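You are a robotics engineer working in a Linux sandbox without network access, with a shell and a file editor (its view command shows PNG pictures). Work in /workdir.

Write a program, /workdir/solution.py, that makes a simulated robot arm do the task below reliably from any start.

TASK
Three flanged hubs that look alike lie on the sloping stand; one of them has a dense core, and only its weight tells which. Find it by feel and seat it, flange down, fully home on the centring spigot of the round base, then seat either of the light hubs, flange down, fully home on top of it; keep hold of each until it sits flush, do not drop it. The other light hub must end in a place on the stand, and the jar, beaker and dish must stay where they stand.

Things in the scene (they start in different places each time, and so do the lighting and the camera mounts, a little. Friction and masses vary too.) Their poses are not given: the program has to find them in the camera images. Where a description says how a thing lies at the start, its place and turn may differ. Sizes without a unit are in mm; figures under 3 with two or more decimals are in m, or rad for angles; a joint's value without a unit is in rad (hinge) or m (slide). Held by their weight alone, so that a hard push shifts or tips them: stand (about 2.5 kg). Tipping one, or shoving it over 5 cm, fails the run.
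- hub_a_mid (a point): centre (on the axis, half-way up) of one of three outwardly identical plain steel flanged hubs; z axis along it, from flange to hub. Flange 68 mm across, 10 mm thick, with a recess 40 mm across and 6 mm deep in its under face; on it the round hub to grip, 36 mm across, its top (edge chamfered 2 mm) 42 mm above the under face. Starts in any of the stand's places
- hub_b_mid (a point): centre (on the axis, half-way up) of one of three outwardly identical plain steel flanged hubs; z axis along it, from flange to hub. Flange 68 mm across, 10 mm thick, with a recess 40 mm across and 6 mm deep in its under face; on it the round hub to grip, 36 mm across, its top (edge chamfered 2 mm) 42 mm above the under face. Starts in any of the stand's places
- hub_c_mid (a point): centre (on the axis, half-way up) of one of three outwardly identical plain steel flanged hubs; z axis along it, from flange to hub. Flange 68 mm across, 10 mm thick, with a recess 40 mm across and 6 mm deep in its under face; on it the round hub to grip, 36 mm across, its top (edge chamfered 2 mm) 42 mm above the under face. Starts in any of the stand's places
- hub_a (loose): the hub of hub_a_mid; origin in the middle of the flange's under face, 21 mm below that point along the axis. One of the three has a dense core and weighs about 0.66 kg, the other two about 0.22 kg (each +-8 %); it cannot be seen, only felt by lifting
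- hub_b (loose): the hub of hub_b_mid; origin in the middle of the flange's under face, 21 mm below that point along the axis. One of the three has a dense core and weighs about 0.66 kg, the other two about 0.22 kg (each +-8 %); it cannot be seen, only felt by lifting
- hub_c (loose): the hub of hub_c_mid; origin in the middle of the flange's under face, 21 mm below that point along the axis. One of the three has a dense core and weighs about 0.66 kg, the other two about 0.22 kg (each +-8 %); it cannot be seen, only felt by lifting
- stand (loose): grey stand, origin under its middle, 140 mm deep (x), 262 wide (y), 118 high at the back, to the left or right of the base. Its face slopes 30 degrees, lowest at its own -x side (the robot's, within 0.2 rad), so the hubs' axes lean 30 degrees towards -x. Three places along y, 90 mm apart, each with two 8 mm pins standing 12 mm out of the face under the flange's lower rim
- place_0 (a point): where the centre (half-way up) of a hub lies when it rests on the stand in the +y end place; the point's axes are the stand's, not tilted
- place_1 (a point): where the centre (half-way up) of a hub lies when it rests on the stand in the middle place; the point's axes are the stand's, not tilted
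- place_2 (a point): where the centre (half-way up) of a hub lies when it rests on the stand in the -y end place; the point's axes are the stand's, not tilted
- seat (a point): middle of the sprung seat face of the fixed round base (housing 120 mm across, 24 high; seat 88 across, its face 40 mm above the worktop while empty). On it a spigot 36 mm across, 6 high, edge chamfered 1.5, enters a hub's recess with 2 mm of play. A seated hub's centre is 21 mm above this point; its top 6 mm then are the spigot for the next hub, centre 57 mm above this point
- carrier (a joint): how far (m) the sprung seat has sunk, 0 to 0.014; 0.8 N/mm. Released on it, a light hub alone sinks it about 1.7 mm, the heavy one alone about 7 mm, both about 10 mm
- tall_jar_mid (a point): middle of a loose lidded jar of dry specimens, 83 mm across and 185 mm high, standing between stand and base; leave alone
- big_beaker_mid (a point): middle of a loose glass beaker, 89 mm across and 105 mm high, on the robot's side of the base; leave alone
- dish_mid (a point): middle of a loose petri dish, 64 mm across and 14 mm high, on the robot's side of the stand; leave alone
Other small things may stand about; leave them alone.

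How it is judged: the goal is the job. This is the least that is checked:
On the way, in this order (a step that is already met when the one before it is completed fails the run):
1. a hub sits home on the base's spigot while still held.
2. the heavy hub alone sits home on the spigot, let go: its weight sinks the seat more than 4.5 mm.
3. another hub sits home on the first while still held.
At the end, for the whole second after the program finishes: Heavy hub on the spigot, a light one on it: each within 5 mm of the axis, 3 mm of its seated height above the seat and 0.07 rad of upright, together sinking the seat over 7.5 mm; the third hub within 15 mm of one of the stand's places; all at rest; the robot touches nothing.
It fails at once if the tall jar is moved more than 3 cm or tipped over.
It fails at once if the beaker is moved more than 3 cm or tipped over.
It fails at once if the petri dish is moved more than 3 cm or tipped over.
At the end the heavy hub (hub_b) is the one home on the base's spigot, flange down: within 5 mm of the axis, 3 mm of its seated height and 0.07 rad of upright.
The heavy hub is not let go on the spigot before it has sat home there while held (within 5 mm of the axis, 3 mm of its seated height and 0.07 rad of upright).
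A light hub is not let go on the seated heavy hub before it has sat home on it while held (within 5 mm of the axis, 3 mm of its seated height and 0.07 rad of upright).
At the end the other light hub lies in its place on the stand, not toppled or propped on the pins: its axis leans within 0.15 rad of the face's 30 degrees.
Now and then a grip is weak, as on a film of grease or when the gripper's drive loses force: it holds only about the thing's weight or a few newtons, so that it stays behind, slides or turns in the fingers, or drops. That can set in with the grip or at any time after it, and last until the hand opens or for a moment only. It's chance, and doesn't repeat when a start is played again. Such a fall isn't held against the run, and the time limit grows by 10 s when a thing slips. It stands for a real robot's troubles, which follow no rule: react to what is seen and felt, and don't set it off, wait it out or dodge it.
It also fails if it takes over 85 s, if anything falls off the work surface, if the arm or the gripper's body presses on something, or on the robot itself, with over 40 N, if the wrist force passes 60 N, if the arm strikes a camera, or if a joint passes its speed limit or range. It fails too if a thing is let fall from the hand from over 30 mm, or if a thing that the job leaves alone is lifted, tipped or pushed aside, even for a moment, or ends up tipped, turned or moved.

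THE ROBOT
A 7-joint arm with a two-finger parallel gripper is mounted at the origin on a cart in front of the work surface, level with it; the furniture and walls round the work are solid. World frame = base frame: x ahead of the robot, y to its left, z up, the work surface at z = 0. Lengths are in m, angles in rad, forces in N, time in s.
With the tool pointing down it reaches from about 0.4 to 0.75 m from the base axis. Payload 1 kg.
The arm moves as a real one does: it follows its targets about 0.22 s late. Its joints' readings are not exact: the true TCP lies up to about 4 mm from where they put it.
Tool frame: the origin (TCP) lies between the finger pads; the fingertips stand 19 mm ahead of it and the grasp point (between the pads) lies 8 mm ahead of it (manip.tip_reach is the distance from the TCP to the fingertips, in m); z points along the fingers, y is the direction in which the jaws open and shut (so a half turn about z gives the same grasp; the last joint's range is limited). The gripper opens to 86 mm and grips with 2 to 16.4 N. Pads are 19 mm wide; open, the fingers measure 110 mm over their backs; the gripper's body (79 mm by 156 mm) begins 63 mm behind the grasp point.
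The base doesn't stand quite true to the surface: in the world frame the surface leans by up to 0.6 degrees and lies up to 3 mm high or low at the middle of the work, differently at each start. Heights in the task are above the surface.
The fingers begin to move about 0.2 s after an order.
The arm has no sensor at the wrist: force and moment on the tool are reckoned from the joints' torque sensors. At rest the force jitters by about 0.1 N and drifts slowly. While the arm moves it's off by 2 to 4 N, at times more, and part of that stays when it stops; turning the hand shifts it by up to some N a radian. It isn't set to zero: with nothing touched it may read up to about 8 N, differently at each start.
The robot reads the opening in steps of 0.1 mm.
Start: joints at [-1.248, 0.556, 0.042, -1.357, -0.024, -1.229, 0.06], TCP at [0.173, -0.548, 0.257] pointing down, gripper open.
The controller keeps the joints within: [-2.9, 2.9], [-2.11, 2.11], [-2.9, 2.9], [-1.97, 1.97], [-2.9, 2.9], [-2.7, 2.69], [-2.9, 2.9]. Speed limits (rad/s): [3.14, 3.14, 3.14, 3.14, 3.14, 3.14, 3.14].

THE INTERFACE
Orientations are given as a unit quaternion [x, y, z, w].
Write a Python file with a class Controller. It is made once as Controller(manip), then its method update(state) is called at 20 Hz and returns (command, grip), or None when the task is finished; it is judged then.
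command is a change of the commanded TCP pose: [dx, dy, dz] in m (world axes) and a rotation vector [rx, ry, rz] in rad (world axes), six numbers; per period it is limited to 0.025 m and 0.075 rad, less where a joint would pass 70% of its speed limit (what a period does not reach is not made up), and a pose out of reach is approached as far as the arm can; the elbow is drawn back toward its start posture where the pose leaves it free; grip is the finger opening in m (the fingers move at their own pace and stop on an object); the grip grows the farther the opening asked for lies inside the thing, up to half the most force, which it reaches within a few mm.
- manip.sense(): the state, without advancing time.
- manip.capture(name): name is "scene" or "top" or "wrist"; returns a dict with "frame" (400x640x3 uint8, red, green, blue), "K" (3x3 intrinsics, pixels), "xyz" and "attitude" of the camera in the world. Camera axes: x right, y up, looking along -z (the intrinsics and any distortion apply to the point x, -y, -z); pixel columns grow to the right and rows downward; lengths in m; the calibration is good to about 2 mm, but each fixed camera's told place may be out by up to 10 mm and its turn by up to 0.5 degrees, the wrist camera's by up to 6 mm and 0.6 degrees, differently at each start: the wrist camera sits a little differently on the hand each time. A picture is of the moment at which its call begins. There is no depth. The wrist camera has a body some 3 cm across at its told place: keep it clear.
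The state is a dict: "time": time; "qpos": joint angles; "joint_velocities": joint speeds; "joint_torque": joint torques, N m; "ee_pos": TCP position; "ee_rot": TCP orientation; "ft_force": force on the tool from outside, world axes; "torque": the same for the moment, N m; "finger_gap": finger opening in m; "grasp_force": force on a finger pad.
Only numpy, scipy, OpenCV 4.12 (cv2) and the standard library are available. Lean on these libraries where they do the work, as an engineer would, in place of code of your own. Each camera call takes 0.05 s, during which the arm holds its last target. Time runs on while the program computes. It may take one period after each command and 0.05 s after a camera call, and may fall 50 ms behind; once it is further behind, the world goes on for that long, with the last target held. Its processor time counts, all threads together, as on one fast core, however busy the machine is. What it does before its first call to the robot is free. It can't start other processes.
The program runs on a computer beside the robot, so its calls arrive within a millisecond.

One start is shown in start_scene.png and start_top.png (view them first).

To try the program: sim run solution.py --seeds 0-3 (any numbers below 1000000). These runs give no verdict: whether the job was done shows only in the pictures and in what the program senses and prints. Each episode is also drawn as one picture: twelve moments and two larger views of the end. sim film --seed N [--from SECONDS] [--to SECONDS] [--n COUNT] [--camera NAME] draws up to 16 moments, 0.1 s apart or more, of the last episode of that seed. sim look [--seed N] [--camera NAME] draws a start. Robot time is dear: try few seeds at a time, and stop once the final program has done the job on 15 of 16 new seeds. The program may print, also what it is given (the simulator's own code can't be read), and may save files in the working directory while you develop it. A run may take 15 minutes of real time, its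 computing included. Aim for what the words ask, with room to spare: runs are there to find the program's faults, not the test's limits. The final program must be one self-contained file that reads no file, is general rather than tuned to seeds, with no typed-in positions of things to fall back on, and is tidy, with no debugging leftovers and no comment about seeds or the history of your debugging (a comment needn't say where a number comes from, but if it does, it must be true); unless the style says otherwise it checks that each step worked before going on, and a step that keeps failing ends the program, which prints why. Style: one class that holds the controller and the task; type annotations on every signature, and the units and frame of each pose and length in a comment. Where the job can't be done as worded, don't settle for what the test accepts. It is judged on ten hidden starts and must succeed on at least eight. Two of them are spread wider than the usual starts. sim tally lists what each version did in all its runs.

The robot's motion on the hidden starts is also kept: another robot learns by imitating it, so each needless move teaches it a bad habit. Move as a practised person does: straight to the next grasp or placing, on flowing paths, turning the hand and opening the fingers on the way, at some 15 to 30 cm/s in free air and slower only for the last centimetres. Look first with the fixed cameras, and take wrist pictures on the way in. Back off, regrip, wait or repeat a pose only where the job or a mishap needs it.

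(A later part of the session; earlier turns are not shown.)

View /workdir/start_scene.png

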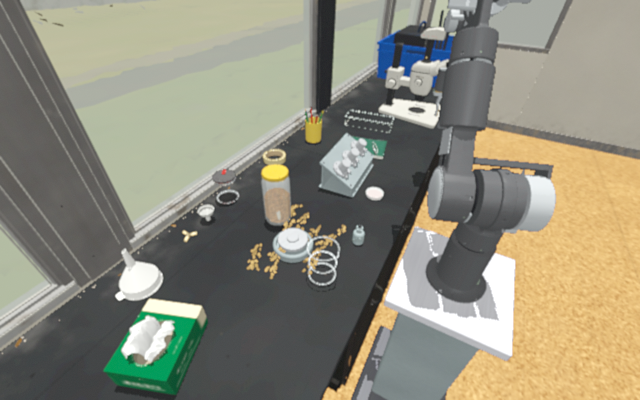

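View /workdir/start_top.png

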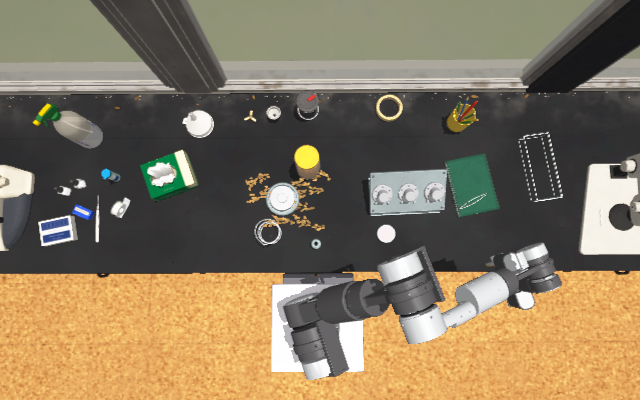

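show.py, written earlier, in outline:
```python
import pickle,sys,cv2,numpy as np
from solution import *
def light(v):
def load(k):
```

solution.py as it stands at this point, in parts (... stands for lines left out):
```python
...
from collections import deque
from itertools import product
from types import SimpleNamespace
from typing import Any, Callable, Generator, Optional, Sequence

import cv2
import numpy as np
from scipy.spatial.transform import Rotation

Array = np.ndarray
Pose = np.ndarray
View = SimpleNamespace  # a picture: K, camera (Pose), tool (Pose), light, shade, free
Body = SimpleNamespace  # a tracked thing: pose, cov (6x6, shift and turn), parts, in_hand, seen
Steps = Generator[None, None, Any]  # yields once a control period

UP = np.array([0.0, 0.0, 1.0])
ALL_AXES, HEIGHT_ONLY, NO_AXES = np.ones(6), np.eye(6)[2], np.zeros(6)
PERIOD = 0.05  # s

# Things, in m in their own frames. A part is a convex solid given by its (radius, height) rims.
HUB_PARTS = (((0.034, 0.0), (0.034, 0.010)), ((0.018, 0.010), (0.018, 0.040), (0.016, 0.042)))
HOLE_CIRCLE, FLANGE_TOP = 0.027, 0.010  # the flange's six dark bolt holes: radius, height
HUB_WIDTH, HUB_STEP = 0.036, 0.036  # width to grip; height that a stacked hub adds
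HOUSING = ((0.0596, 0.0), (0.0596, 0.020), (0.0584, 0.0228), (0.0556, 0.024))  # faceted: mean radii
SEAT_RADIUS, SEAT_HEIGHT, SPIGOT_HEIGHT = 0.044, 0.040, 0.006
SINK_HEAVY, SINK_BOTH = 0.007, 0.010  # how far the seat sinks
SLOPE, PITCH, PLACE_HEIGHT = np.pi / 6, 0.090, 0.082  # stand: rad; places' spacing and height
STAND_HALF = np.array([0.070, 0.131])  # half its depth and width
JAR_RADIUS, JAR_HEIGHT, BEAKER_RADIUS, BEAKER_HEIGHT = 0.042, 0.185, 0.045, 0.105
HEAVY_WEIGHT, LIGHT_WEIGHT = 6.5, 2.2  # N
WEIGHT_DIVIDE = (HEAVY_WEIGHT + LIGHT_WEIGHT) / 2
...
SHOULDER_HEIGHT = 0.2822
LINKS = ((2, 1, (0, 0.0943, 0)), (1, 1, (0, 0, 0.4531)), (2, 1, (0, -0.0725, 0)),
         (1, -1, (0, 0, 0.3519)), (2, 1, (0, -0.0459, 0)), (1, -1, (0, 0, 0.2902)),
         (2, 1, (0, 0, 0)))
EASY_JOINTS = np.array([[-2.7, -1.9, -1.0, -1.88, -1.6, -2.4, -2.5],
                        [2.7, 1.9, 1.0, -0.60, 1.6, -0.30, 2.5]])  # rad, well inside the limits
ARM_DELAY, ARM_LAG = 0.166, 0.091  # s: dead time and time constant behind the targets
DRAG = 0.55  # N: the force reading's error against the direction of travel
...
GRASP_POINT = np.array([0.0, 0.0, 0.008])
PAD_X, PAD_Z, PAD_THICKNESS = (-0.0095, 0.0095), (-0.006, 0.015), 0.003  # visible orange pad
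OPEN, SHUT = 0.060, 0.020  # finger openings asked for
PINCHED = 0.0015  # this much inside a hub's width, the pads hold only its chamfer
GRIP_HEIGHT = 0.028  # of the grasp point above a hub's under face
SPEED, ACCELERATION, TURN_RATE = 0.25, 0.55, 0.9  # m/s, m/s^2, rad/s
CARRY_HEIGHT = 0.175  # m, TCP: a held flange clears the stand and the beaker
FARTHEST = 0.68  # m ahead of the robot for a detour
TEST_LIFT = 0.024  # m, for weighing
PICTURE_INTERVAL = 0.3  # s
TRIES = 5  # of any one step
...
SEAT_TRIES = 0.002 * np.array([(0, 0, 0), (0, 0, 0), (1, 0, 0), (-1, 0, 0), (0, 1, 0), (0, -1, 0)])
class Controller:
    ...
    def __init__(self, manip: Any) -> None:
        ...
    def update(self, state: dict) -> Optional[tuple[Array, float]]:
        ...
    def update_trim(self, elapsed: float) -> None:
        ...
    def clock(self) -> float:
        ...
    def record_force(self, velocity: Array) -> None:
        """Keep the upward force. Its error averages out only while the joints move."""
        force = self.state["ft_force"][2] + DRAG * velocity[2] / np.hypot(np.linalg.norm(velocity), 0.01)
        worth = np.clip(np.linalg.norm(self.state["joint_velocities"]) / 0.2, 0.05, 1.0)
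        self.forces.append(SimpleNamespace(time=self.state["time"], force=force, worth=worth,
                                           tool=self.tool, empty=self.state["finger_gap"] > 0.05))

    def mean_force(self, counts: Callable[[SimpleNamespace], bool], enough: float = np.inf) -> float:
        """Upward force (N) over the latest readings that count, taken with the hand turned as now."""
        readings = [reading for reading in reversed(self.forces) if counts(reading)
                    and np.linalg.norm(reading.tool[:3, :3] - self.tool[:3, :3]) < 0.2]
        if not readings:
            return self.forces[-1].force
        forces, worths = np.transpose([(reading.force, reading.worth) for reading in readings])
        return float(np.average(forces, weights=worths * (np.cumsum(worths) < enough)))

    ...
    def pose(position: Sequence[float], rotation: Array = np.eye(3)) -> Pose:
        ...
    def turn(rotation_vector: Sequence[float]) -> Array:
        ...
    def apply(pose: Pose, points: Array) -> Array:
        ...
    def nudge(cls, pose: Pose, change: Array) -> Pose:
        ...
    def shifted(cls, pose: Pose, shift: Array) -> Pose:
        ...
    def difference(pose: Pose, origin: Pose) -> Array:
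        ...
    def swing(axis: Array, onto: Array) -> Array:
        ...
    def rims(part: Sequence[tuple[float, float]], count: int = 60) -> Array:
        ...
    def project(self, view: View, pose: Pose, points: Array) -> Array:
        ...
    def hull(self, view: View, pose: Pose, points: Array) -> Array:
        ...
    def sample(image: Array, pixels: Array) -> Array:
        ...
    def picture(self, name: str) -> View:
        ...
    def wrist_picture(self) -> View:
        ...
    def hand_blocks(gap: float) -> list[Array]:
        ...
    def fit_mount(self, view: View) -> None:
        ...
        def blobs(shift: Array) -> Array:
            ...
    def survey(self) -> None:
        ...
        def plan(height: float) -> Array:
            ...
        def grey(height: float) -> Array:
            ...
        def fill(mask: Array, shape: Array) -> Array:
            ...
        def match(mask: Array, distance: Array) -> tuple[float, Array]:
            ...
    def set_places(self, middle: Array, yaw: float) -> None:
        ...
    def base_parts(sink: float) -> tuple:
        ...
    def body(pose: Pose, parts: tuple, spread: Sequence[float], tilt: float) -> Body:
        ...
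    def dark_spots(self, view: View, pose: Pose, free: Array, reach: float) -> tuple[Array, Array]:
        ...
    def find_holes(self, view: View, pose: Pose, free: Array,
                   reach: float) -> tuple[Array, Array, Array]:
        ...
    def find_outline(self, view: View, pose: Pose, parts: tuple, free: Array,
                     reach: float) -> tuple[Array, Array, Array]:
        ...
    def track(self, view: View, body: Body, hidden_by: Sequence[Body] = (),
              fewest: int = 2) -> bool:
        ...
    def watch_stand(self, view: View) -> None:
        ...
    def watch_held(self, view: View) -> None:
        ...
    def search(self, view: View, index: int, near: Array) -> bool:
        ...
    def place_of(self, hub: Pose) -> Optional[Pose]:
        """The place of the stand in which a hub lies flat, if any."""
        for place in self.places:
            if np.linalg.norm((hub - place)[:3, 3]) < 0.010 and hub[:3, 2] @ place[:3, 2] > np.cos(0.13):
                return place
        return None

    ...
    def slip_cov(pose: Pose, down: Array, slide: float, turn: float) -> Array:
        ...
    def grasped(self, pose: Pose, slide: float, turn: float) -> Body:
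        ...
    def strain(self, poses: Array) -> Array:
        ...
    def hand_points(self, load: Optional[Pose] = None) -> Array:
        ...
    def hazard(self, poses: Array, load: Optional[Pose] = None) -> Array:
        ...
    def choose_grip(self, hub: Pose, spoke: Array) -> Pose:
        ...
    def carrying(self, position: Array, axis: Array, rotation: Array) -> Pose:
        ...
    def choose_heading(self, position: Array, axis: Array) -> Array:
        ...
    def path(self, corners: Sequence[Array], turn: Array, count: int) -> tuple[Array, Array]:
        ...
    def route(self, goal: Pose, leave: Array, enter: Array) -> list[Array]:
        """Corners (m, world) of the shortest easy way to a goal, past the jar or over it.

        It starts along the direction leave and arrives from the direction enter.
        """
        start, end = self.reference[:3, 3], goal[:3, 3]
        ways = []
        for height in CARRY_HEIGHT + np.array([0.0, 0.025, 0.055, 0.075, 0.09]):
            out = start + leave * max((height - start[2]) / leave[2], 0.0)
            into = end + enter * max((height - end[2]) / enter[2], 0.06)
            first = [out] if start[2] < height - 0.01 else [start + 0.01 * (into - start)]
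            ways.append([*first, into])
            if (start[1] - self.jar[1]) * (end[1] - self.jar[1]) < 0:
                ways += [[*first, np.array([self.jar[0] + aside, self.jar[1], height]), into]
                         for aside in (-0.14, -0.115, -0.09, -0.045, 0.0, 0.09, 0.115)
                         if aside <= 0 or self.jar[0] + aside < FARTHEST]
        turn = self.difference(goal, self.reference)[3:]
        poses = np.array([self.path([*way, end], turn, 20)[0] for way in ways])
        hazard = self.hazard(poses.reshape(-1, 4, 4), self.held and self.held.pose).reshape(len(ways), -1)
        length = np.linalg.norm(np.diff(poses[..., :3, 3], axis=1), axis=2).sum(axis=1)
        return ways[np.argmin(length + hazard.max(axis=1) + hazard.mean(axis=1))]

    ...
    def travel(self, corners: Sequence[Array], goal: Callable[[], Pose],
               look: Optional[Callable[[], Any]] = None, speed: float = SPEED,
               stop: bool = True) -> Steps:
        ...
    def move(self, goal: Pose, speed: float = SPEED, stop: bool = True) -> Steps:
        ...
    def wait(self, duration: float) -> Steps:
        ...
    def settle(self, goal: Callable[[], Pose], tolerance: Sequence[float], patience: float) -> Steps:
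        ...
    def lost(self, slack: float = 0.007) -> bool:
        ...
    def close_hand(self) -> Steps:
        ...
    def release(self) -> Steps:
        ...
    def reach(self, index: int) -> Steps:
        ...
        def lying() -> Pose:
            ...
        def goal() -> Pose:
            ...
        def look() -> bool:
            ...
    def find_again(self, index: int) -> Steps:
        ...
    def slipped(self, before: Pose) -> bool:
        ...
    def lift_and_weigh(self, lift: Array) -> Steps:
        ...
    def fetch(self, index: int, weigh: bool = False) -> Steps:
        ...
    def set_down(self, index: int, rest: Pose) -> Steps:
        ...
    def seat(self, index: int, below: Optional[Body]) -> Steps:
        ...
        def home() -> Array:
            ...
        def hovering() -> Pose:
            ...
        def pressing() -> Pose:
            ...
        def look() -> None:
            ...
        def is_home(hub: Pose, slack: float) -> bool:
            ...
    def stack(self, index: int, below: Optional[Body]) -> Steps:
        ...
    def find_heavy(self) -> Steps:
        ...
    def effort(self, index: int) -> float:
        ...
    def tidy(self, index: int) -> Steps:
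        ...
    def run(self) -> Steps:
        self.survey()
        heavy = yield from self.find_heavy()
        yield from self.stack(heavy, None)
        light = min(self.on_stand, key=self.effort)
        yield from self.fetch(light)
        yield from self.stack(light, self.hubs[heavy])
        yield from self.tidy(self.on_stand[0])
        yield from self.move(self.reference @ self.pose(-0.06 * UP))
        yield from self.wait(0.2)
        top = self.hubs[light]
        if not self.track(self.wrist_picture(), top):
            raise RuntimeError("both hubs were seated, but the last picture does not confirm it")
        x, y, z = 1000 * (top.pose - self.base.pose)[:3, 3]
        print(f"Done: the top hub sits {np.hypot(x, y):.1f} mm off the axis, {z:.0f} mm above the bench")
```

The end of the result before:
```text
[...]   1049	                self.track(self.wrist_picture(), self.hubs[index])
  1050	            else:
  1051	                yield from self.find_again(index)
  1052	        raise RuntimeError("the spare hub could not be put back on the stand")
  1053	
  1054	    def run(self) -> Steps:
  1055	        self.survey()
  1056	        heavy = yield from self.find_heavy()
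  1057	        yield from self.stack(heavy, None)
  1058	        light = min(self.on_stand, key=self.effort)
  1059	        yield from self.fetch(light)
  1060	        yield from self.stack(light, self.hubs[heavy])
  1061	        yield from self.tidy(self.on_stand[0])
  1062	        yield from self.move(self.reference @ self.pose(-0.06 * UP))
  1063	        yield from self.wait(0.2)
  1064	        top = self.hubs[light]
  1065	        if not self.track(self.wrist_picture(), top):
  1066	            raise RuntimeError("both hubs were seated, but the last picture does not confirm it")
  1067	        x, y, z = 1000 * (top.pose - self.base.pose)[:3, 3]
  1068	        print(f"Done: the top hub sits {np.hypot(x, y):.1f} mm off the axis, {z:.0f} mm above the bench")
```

```bash
cd /workdir && cat -n solution.py | sed -n 251,346p; cat -n solution.py | sed -n 786,824p; cat sv.py; cat bias.py off.py | head -80
```

```text
   251	    def fit_mount(self, view: View) -> None:
   252	        """Measure the wrist camera's shift on the hand from where it sees the two orange pads."""
   253	        red, _, blue = cv2.split(view.frame.astype(np.float32))
   254	        orange = (red - blue > 0.25 * (red + blue + 10)).astype(np.uint8)
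   255	        _, _, stats, centres = cv2.connectedComponentsWithStats(orange)
   256	        pads = [np.array(list(product(PAD_X, (side * view.gap / 2,
   257	                                              side * (view.gap / 2 + PAD_THICKNESS)), PAD_Z)))
   258	                for side in (-1, 1)]
   259	
   260	        def blobs(shift: Array) -> Array:
   261	            moments = [cv2.moments(self.hull(view, view.tool, pad - shift)) for pad in pads]
   262	            return np.array([(m["m10"] / m["m00"], m["m01"] / m["m00"], m["m00"]) for m in moments])
   263	
   264	        found = []
   265	        for column, row, area in blobs(np.zeros(3)):
   266	            near = np.linalg.norm(centres - (column, row), axis=1) < 22
   267	            match = np.flatnonzero(near & (abs(stats[:, cv2.CC_STAT_AREA] / area - 1.05) < 0.2))
   268	            if len(match) != 1:
   269	                return
   270	            found.extend(centres[match[0]])
   271	        shift = np.zeros(3)
   272	        for _ in range(3):
   273	            now = blobs(shift)[:, :2].ravel()
   274	            slopes = [(blobs(shift + 1e-3 * axis)[:, :2].ravel() - now) / 1e-3 for axis in np.eye(3)]
   275	            shift += np.linalg.lstsq(np.transpose(slopes), found - now, rcond=None)[0]
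   276	        if np.abs(shift).max() < 0.012:
   277	            self.mount_fits.append(shift)
   278	
   279	    def survey(self) -> None:
   280	        """Find the stand, base, jar and beaker, to a centimetre or two, in the top picture."""
   281	        view = self.picture("top")
   282	        cell = 0.004  # m
   283	        grid = np.stack(np.meshgrid(np.arange(0.26, 0.88, cell), np.arange(-0.62, 0.62, cell),
   284	                                    indexing="ij"), -1)
   285	        x, y = np.mgrid[-42:43, -42:43] * cell
   286	
   287	        def plan(height: float) -> Array:
   288	            """The picture, as hue, saturation and value, drawn on a level plane at a height (m)."""
   289	            pixels = self.project(view, self.pose(height * UP),
   290	                                  np.pad(grid.reshape(-1, 2), ((0, 0), (0, 1))))
   291	            return cv2.cvtColor(self.sample(view.frame, pixels.reshape(grid.shape)), cv2.COLOR_RGB2HSV)
   292	
   293	        def grey(height: float) -> Array:
   294	            _, saturation, value = cv2.split(plan(height))
   295	            return (saturation < 85) & (value > 1.65 * np.percentile(value, 35))
   296	
   297	        def fill(mask: Array, shape: Array) -> Array:
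   298	            """How much of a shape the mask covers, with the shape centred on each cell."""
   299	            return cv2.filter2D(mask.astype(np.float32), -1, (shape / shape.sum()).astype(np.float32),
   300	                                borderType=cv2.BORDER_CONSTANT)
   301	
   302	        def match(mask: Array, distance: Array) -> tuple[float, Array]:
   303	            """Score and place (m, world) of the best fit of a shape, given by its signed distance."""
   304	            score = np.minimum(fill(mask, distance < 0), fill(mask, abs(distance + 0.005) < 0.004))
   305	            score -= fill(mask, abs(distance - 0.009) < 0.006) + (np.linalg.norm(grid, axis=2) > 0.82)
   306	            near_peak = np.linalg.norm(grid - grid.reshape(-1, 2)[score.argmax()], axis=2) < 0.02
   307	            self.scores.append(score)
   308	            return score.max(), grid[near_peak & (score >= score.max() - 0.02)].mean(axis=0)
   309	
   310	        mask, stands = grey(PLACE_HEIGHT), []
   311	        for yaw in np.arange(-0.36, 0.37, 0.04):
   312	            deep, wide = x * np.cos(yaw) + y * np.sin(yaw), y * np.cos(yaw) - x * np.sin(yaw)
   313	            stands.append((*match(mask, np.maximum(abs(deep) - 0.076, abs(wide) - 0.131)), yaw))
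   314	        stand_score, stand, yaw = max(stands, key=lambda found: found[0])
   315	        base_score, base = match(grey(0.024), np.hypot(x, y) - HOUSING[0][0])
   316	        yellow_lid = cv2.inRange(plan(JAR_HEIGHT), (20, 110, 110), (38, 255, 255)) > 0
   317	        jar_score, self.jar = match(yellow_lid, np.hypot(x, y) - JAR_RADIUS)
   318	        from_base = np.linalg.norm(grid - base, axis=2)
   319	        before_base = (grid[..., 0] < base[0]) & (from_base > 0.075) & (from_base < 0.22)
   320	        rings = fill(grey(BEAKER_HEIGHT / 2) & before_base,  # only the glass's rims show
   321	                     abs(np.hypot(x, y) - BEAKER_RADIUS + 0.003) < 0.009)
   322	        self.beaker = grid.reshape(-1, 2)[rings.argmax()]
   323	        if min(stand_score, base_score, jar_score) < 0.5:
   324	            raise RuntimeError("the top camera does not show the stand, the base and the jar")
   325	        self.set_places(np.r_[stand, PLACE_HEIGHT], yaw)
   326	        self.hubs = [self.body(place, HUB_PARTS, (0.015, 0.015, 0.005), 0.03)
   327	                     for place in self.places]
   328	        self.base = self.body(self.pose(np.r_[base, 0.0]), self.base_parts(0.0),
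   329	                              (0.012, 0.012, 0.004), 0.003)
   330	
   331	    def set_places(self, middle: Array, yaw: float) -> None:
   332	        """Lay out the places from the middle one's position (m, world) and the stand's yaw."""
   333	        face = self.turn(yaw * UP) @ self.turn((0, -SLOPE, 0))
   334	        self.places = [self.pose(middle + step * PITCH * face[:, 1], face) for step in (1, 0, -1)]
   335	
   336	    @staticmethod
   337	    def base_parts(sink: float) -> tuple:
   338	        return HOUSING, ((SEAT_RADIUS, 0.024), (SEAT_RADIUS, SEAT_HEIGHT - sink))
   339	
   340	    @staticmethod
   341	    def body(pose: Pose, parts: tuple, spread: Sequence[float], tilt: float) -> Body:
   342	        """A tracked thing, unsure by spread (m, per axis) and tilt (rad); its spin is unknown."""
   343	        cov = np.diag(np.square([*spread, tilt, tilt, tilt]))
   344	        cov[3:, 3:] += np.outer(pose[:3, 2], pose[:3, 2]) * (0.3 if parts is HUB_PARTS else 0) ** 2
   345	        return Body(pose=pose, cov=cov, parts=parts, in_hand=False, seen=-1.0, eye=None, evidence=0.0)
   346	
   786	        return True
   787	
   788	    def move(self, goal: Pose, speed: float = SPEED, stop: bool = True) -> Steps:
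   789	        yield from self.travel([], lambda: goal, None, speed, stop)
   790	
   791	    def wait(self, duration: float) -> Steps:
   792	        end, self.velocity = self.state["time"] + duration, np.zeros(3)
   793	        while self.state["time"] < end - 1e-3:
   794	            yield
   795	
   796	    def settle(self, goal: Callable[[], Pose], tolerance: Sequence[float], patience: float) -> Steps:
   797	        """Stay on a goal until the tool is within a tolerance (m, per world axis) of it."""
   798	        end = self.state["time"] + patience
   799	        scale = np.r_[tolerance, 0.04, 0.04, 0.1]  # m and rad
   800	        while (self.state["time"] < end and not self.lost()
   801	               and np.linalg.norm(self.difference(goal(), self.tool) / scale) > 1):
   802	            self.reference = self.nudge(self.reference, 0.5 * self.difference(goal(), self.reference))
   803	            yield
   804	
   805	    def lost(self, slack: float = 0.007) -> bool:
   806	        """Whether the fingers have shut by more than slack (m) past the hub that they should hold."""
   807	        return self.held is not None and self.state["finger_gap"] < HUB_WIDTH - slack
   808	
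   809	    def close_hand(self) -> Steps:
   810	        """Shut the fingers; return whether they have stopped on a hub."""
   811	        self.opening = SHUT
   812	        end, gap = self.state["time"] + 1.2, np.inf
   813	        while self.state["time"] < end and not (self.state["grasp_force"] > 0.5
   814	                                                and gap - self.state["finger_gap"] < 0.0003):
   815	            gap = self.state["finger_gap"]
   816	            self.trimming = ALL_AXES if gap > HUB_WIDTH + 0.006 else NO_AXES
   817	            yield
   818	        self.trimming = ALL_AXES
   819	        return abs(self.state["finger_gap"] - HUB_WIDTH) < 0.005
   820	
   821	    def release(self) -> Steps:
   822	        """Open the fingers and wait until they are off the hub."""
   823	        self.held, self.opening, self.trimming = None, OPEN, NO_AXES
   824	        end = self.state["time"] + 1.5
from show import *
import solution
fr=[]
for k in range(4): fr.append((k,pickle.load(open(f'd/p{k}.pkl','rb'))['top']))
for k in range(4,25):
    v=load(k)['V'][0];fr.append((k,dict(K=v.K,frame=v.frame,xyz=v.camera[:3,3],attitude=Rotation.from_matrix(v.camera[:3,:3]).as_quat())))
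st=pickle.load(open('d/p0.pkl','rb'))['st'];f2=cv2.filter2D;rec=[]
def spy(*a,**k): r=f2(*a,**k);rec.append(r);return r
Controller.scores=rec
def second(s):
    i,j=np.unravel_index(s.argmax(),s.shape);t=s.copy();t[max(i-12,0):i+12,max(j-12,0):j+12]=0;return '%.2f/%.2f'%(s.max(),t.max())
for k,c in fr:
    o=[]
    for g in (1,.65,1.4,(1.1,1,.88),(.88,1,1.1)):
        class M:
            def sense(s): return st
            def capture(s,n): return dict(c,frame=(c['frame']*np.array(g,float)).clip(0,255).astype('u1'))
        e=Controller(M());rec.clear()
        try: e.survey();r=np.r_[e.places[1][:2,3],e.base.pose[:2,3],e.jar]
        except RuntimeError: r=np.zeros(6)
        if g==1: r0=r;o+=['stand %.2f'%max(x.max() for x in rec[:-2]),'base',second(rec[-2]),'jar',second(rec[-1]),(1000*(e.beaker-e.base.pose[:2,3])).round()]
        else: o.append('%.0f'%(1000*abs(r-r0).max()))
    print(k,*o)
from show import *
np.set_printoptions(precision=1,suppress=True)
for k in range(4,16):
    d=load(k);v=d['V'][0]
    class M:
        def sense(s): return d['L'][0]
        def capture(s,n): return dict(K=v.K,frame=v.frame,xyz=v.camera[:3,3],attitude=Rotation.from_matrix(v.camera[:3,:3]).as_quat())
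    e=Controller(M());e.survey();a=1000*(d['places'][1]-e.places[1])[:3,3];b=1000*(d['base'].pose-e.base.pose)[:3,3]
    print(k,a,b,a-b,'yaw',np.round(d['places'][1][0,1]-e.places[1][0,1],3),'beaker',1000*(e.beaker-e.base.pose[:2,3]))
import pickle,numpy as np,time
from solution import *
np.set_printoptions(precision=3,suppress=True,linewidth=170)
for k in range(12):
    d=pickle.load(open(f'd/p{k}.pkl','rb'))
    class M:
        def sense(s): return d['st']
        def capture(s,n): return d[n]
    c=Controller(M());t=time.time();c.survey();t1=time.time()-t
    o=[]
    c.reference=c.tool=c.pose(d['st']['ee_pos'],Rotation.from_quat(d['st']['ee_rot']).as_matrix())
    for p in c.places:
        t=time.time();g=c.choose_grip(p);t2=time.time()-t
        o.append((np.degrees(Rotation.from_matrix(g[:3,:3]).as_euler('ZYX')[:2]).round(),c.hazard(np.array([p@g])).round(2)))
    t=time.time();r=c.route(p@g,UP,-(p@g)[:3,2]);t3=time.time()-t
    print(k,c.places[1][:2,3],c.jar,*[f'{a}{b}' for a,b in o],'%.3f %.3f %.3f'%(t1,t2,t3),len(r))
```

```bash
cd /workdir && python3 - <<'E'
s=open('solution.py').read()
s=s.replace("value > 1.65 * np.percentile(value, 35))","value > min(1.65 * np.percentile(value, 35), 135))")
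open('/tmp/sv_sol.py','w').write(s)
open('solution.py','w').write(s)
E
python3 sv.py
python3 - <<'E'
s=open('/workdir/solution.py').read()
def rep(a,b):
    global s
    assert s.count(a)==1,a
    s=s.replace(a,b)
rep("            self.scores.append(score)\n","")
rep("""View = SimpleNamespace  # a picture: K, camera (Pose), tool (Pose), light, shade, free
Body = SimpleNamespace  # a tracked thing: pose, cov (6x6, shift and turn), parts, in_hand, seen
""","""# A picture: frame, K, time, the camera's and the tool's Pose, the finger gap (m) and, from the
# wrist, light (how bright and grey each pixel is) and free (the pixels that the hand leaves).
View = SimpleNamespace
# A tracked thing: pose (tool frame if in_hand), its cov (6x6, m and rad), its parts, and when it
# was last seen (s), from which eye (m, world) and on how much evidence.
Body = SimpleNamespace
""")
open('/workdir/solution.py','w').write(s)
E
awk 'length>104{print FILENAME":"NR": "length}' solution.py; python3 bias.py; grep -n -i "seed\|debug\|open(" solution.py; python3 -m pyflakes solution.py
```

```text
0 stand 0.88 base 0.98/0.39 jar 0.99/0.21 [-132.   26.] 0 2 0 0
1 stand 0.82 base 0.99/0.37 jar 0.97/0.38 [-130.   -8.] 0 2 0 2
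2 stand 0.78 base 0.98/0.36 jar 0.96/0.15 [-126.   60.] 2 2 2 2
3 stand 0.77 base 0.98/0.40 jar 0.93/0.17 [-122.   52.] 0 0 2 2
4 stand 0.89 base 0.99/0.37 jar 0.91/0.24 [-120.   70.] 0 0 2 2
5 stand 0.90 base 0.98/0.39 jar 0.97/0.11 [-124.   84.] 0 0 0 0
6 stand 0.85 base 0.99/0.38 jar 0.97/0.16 [-136.   48.] 0 2 0 0
7 stand 0.70 base 1.00/0.37 jar 0.95/0.15 [-140.   20.] 1 0 2 0
8 stand 0.82 base 1.00/0.39 jar 0.96/0.17 [-136.   -4.] 2 1 2 3
9 stand 0.90 base 0.98/0.37 jar 0.99/0.15 [-128.  -26.] 0 0 0 0
10 stand 0.84 base 1.00/0.39 jar 0.95/0.26 [-136.  -20.] 0 0 0 0
11 stand 0.81 base 0.99/0.39 jar 0.92/0.38 [-126.   56.] 0 0 2 0
12 stand 0.77 base 0.98/0.39 jar 0.93/0.16 [-120.   70.] 2 2 2 2
13 stand 0.80 base 1.00/0.38 jar 0.96/0.15 [-132.   60.] 0 0 2 0
14 stand 0.92 base 0.97/0.40 jar 0.94/0.28 [-146.   22.] 0 2 2 0
15 stand 0.85 base 0.98/0.37 jar 0.93/0.17 [-136.   16.] 2 2 2 2
16 stand 0.92 base 0.98/0.37 jar 0.96/0.15 [-128.  -34.] 2 0 2 0
17 stand 0.87 base 0.99/0.41 jar 0.96/0.40 [-136.  -42.] 0 2 0 2
18 stand 0.89 base 1.00/0.42 jar 0.89/0.28 [-136.    4.] 2 2 0 2
19 stand 0.72 base 1.00/0.38 jar 0.96/0.16 [-136.   48.] 0 2 2 2
20 stand 0.89 base 0.98/0.38 jar 0.98/0.17 [-124.  -56.] 0 2 2 0
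21 stand 0.88 base 0.99/0.35 jar 0.96/0.11 [-126.   36.] 2 2 2 0
22 stand 0.90 base 0.98/0.39 jar 0.96/0.16 [-128.  -18.] 0 0 0 0
23 stand 0.81 base 0.99/0.42 jar 0.93/0.19 [-128.   -8.] 0 0 0 0
24 stand 0.96 base 0.98/0.39 jar 0.97/0.11 [-140.   -6.] 0 572 0 0
solution.py:146: 105
solution.py:574: 105
solution.py:738: 106
solution.py:1071: 105
4 [13.7 -1.   2.2] [15.5 -5.8  3.4] [-1.8  4.8 -1.2] yaw 0.003 beaker [-120.   70.]
5 [ 5.3 -3.3 -3.1] [ 2.   3.5 -0.4] [ 3.3 -6.8 -2.7] yaw 0.013 beaker [-124.   84.]
6 [3.6 5.2 1.3] [ 0.3  2.1 -0.2] [3.2 3.1 1.5] yaw 0.049 beaker [-136.   48.]
7 [-7.9 -3.3  0.3] [-2.  -2.1  5. ] [-5.9 -1.3 -4.7] yaw -0.01 beaker [-140.   20.]
8 [ 0.9  5.1 -0.7] [ 2.4  2.5 -0.4] [-1.5  2.7 -0.3] yaw 0.013 beaker [-136.   -4.]
9 [-8.5 -6.6 -1. ] [-9.6 -1.6 -6.1] [ 1.1 -5.   5.1] yaw 0.013 beaker [-128.  -26.]
10 [ 3.7 -4.9  1.7] [ 5.2 -7.6  1.1] [-1.4  2.7  0.6] yaw 0.017 beaker [-136.  -20.]
11 [19.7  0.1 -1.2] [16.  -4.3 -1.8] [3.7 4.4 0.6] yaw 0.035 beaker [-126.   56.]
12 [  3.9 -10.2   4.1] [ 0.4 -6.6  1.4] [ 3.4 -3.6  2.7] yaw -0.026 beaker [-120.   70.]
13 [-6.5 -7.4 -0.9] [-8.1 -4.5  0.2] [ 1.5 -3.  -1.1] yaw -0.016 beaker [-132.   60.]
14 [  3.2 -11.8  -0.1] [ 7.4 -8.1 -1.6] [-4.2 -3.7  1.5] yaw -0.02 beaker [-146.   22.]
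15 [ 2.7 -6.  -4.2] [ 3.5 -8.3 -5.9] [-0.8  2.3  1.6] yaw 0.025 beaker [-136.   16.]
```

```bash
cd /workdir && cat > /tmp/q.py <<'E'
import sys;sys.path.insert(0,'/workdir')
from show import *
d=load(24);v=d['V'][0]
ims=[]
for g in (1,1.2,1.3,1.4):
    f=(v.frame*g).clip(0,255).astype('u1')
    class M:
        def sense(s): return d['L'][0]
        def capture(s,n): return dict(K=v.K,frame=f,xyz=v.camera[:3,3],attitude=Rotation.from_matrix(v.camera[:3,:3]).as_quat())
    e=Controller(M())
    try: e.survey();print(g,e.places[1][:2,3],e.base.pose[:2,3],e.jar)
    except RuntimeError as r: print(g,r)
    ims.append(f)
cv2.imwrite('d/W.png',np.vstack([ims[0],ims[-1]])[...,::-1])
E
python3 /tmp/q.py
```

View /workdir/d/W.png

```text
1 [ 0.462 -0.144] [0.452 0.326] [0.572 0.056]
1.2 [ 0.462 -0.144] [0.452 0.326] [0.572 0.056]
1.3 [ 0.462 -0.144] [0.452 0.326] [0.572 0.056]
1.4 the top camera does not show the stand, the base and the jar
```

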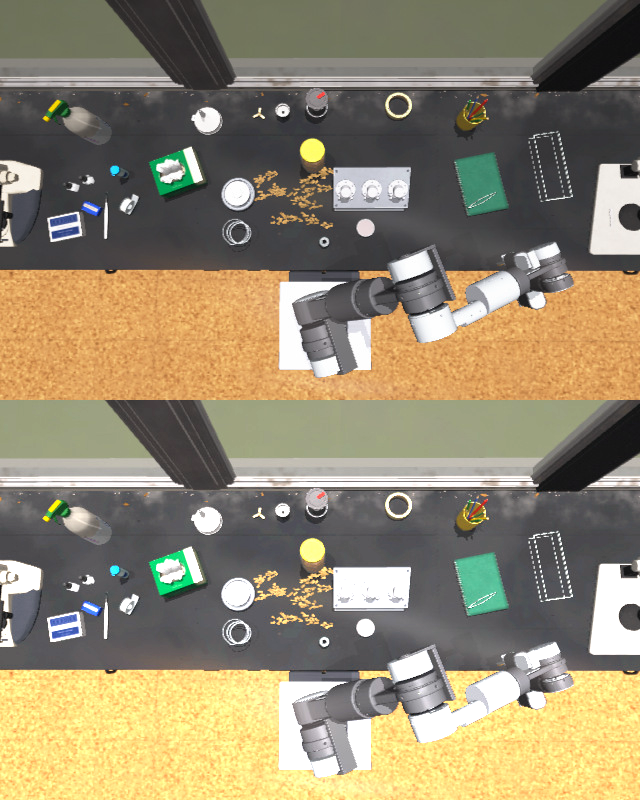

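```bash
cd /workdir && cat > /tmp/q.py <<'E'
import sys;sys.path.insert(0,'/workdir')
from show import *
for k in range(4,25):
    d=load(k);v=d['V'][0]
    class M:
        def sense(s): return d['L'][0]
        def capture(s,n): return dict(K=v.K,frame=v.frame,xyz=v.camera[:3,3],attitude=Rotation.from_matrix(v.camera[:3,:3]).as_quat())
    e=Controller(M());e.survey()
    p=e.project(v,np.eye(4),np.array([[*e.jar,.185]]))[0].round().astype(int)
    print(k,[cv2.cvtColor((v.frame*g).clip(0,255).astype('u1'),cv2.COLOR_RGB2HSV)[p[1],p[0]] for g in (1,1.4)])
E
python3 /tmp/q.py
```

```text
4 [array([ 30, 175, 253], dtype=uint8), array([ 30, 145, 255], dtype=uint8)]
5 [array([ 30, 170, 255], dtype=uint8), array([ 30, 137, 255], dtype=uint8)]
6 [array([ 30, 150, 255], dtype=uint8), array([ 30, 108, 255], dtype=uint8)]
7 [array([ 29, 178, 254], dtype=uint8), array([ 30, 148, 255], dtype=uint8)]
8 [array([ 30, 176, 253], dtype=uint8), array([ 30, 146, 255], dtype=uint8)]
9 [array([ 30, 166, 254], dtype=uint8), array([ 30, 131, 255], dtype=uint8)]
10 [array([ 27, 177, 253], dtype=uint8), array([ 30, 148, 255], dtype=uint8)]
11 [array([ 27, 183, 254], dtype=uint8), array([ 30, 155, 255], dtype=uint8)]
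12 [array([ 30, 170, 253], dtype=uint8), array([ 30, 138, 255], dtype=uint8)]
13 [array([ 29, 175, 255], dtype=uint8), array([ 30, 143, 255], dtype=uint8)]
14 [array([ 27, 185, 255], dtype=uint8), array([ 30, 157, 255], dtype=uint8)]
15 [array([ 30, 163, 255], dtype=uint8), array([ 30, 127, 255], dtype=uint8)]
16 [array([ 29, 172, 254], dtype=uint8), array([ 30, 139, 255], dtype=uint8)]
17 [array([ 29, 181, 254], dtype=uint8), array([ 30, 152, 255], dtype=uint8)]
18 [array([ 28, 179, 254], dtype=uint8), array([ 30, 149, 255], dtype=uint8)]
19 [array([ 28, 180, 255], dtype=uint8), array([ 30, 150, 255], dtype=uint8)]
20 [array([ 26, 181, 251], dtype=uint8), array([ 30, 153, 255], dtype=uint8)]
21 [array([ 28, 174, 255], dtype=uint8), array([ 30, 142, 255], dtype=uint8)]
22 [array([ 29, 172, 255], dtype=uint8), array([ 30, 139, 255], dtype=uint8)]
23 [array([ 27, 188, 254], dtype=uint8), array([ 30, 162, 255], dtype=uint8)]
24 [array([ 30, 150, 255], dtype=uint8), array([ 30, 108, 255], dtype=uint8)]
```

```bash
cd /workdir && python3 - <<'E'
s=open('/workdir/solution.py').read()
def rep(a,b):
    global s
    assert s.count(a)==1,a
    s=s.replace(a,b)
rep("(20, 110, 110), (38","(20, 85, 110), (38")
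rep('''"""Upward force (N) over the latest readings that count, taken with the hand turned as now."""''','''"""Upward force (N) over the latest readings that count, taken with the hand turned as now."""''')
rep('''    def mean_force(self, counts: Callable[[SimpleNamespace], bool], enough: float = np.inf) -> float:
''','''    def mean_force(self, counts: Callable[[SimpleNamespace], bool],
                   enough: float = np.inf) -> float:
''')
rep('''            if np.linalg.norm((hub - place)[:3, 3]) < 0.010 and hub[:3, 2] @ place[:3, 2] > np.cos(0.13):
''','''            if (np.linalg.norm((hub - place)[:3, 3]) < 0.010
                    and hub[:3, 2] @ place[:3, 2] > np.cos(0.13)):
''')
rep('''        hazard = self.hazard(poses.reshape(-1, 4, 4), self.held and self.held.pose).reshape(len(ways), -1)
''','''        load = self.held and self.held.pose
        hazard = self.hazard(poses.reshape(-1, 4, 4), load).reshape(len(ways), -1)
''')
rep('''        print(f"Done: the top hub sits {np.hypot(x, y):.1f} mm off the axis, {z:.0f} mm above the bench")''','''        print(f"Done: the top hub sits {np.hypot(x, y):.1f} mm off the axis, "
              f"{z:.0f} mm above the bench")''')
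open('/workdir/solution.py','w').write(s)
E
mkdir -p /tmp/svt && sed 's/^\(            \)return score.max(), grid/\1self.scores.append(score)\n&/' solution.py > /tmp/svt/solution.py && sed "1i import sys;sys.path.insert(0,'/tmp/svt');import solution;sys.path.insert(1,'/workdir')" sv.py > /tmp/svt/sv.py && python3 /tmp/svt/sv.py; grep -c scores solution.py
```

```text
0 stand 0.88 base 0.98/0.39 jar 0.99/0.20 [-132.   26.] 0 2 0 0
1 stand 0.82 base 0.99/0.37 jar 0.97/0.38 [-130.   -8.] 0 2 0 2
2 stand 0.78 base 0.98/0.36 jar 0.96/0.16 [-126.   60.] 2 2 2 2
3 stand 0.77 base 0.98/0.40 jar 0.94/0.16 [-122.   52.] 0 0 2 2
4 stand 0.89 base 0.99/0.37 jar 0.91/0.24 [-120.   70.] 0 0 2 2
5 stand 0.90 base 0.98/0.39 jar 0.97/0.12 [-124.   84.] 0 0 0 0
6 stand 0.85 base 0.99/0.38 jar 0.98/0.16 [-136.   48.] 0 2 0 0
7 stand 0.70 base 1.00/0.37 jar 0.95/0.14 [-140.   20.] 1 0 2 0
8 stand 0.82 base 1.00/0.39 jar 0.95/0.17 [-136.   -4.] 2 1 2 3
9 stand 0.90 base 0.98/0.37 jar 0.99/0.16 [-128.  -26.] 0 0 0 0
10 stand 0.84 base 1.00/0.39 jar 0.95/0.27 [-136.  -20.] 0 0 0 0
11 stand 0.81 base 0.99/0.39 jar 0.92/0.37 [-126.   56.] 0 0 2 0
12 stand 0.77 base 0.98/0.39 jar 0.94/0.16 [-120.   70.] 2 2 2 2
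13 stand 0.80 base 1.00/0.38 jar 0.97/0.14 [-132.   60.] 0 0 2 0
14 stand 0.92 base 0.97/0.40 jar 0.95/0.28 [-146.   22.] 2 2 2 2
15 stand 0.85 base 0.98/0.37 jar 0.94/0.17 [-136.   16.] 3 2 0 4
16 stand 0.92 base 0.98/0.37 jar 0.95/0.15 [-128.  -34.] 2 2 2 0
17 stand 0.87 base 0.99/0.41 jar 0.96/0.39 [-136.  -42.] 0 2 0 2
18 stand 0.89 base 1.00/0.42 jar 0.89/0.28 [-136.    4.] 2 2 0 4
19 stand 0.72 base 1.00/0.38 jar 0.96/0.16 [-136.   48.] 0 2 2 2
20 stand 0.89 base 0.98/0.38 jar 0.98/0.16 [-124.  -56.] 0 0 2 0
21 stand 0.88 base 0.99/0.35 jar 0.96/0.11 [-126.   36.] 2 2 2 0
22 stand 0.90 base 0.98/0.39 jar 0.97/0.16 [-128.  -18.] 0 0 0 0
23 stand 0.81 base 0.99/0.42 jar 0.94/0.19 [-128.   -8.] 0 0 0 2
24 stand 0.96 base 0.98/0.39 jar 0.98/0.12 [-140.   -6.] 0 0 0 0
0
```

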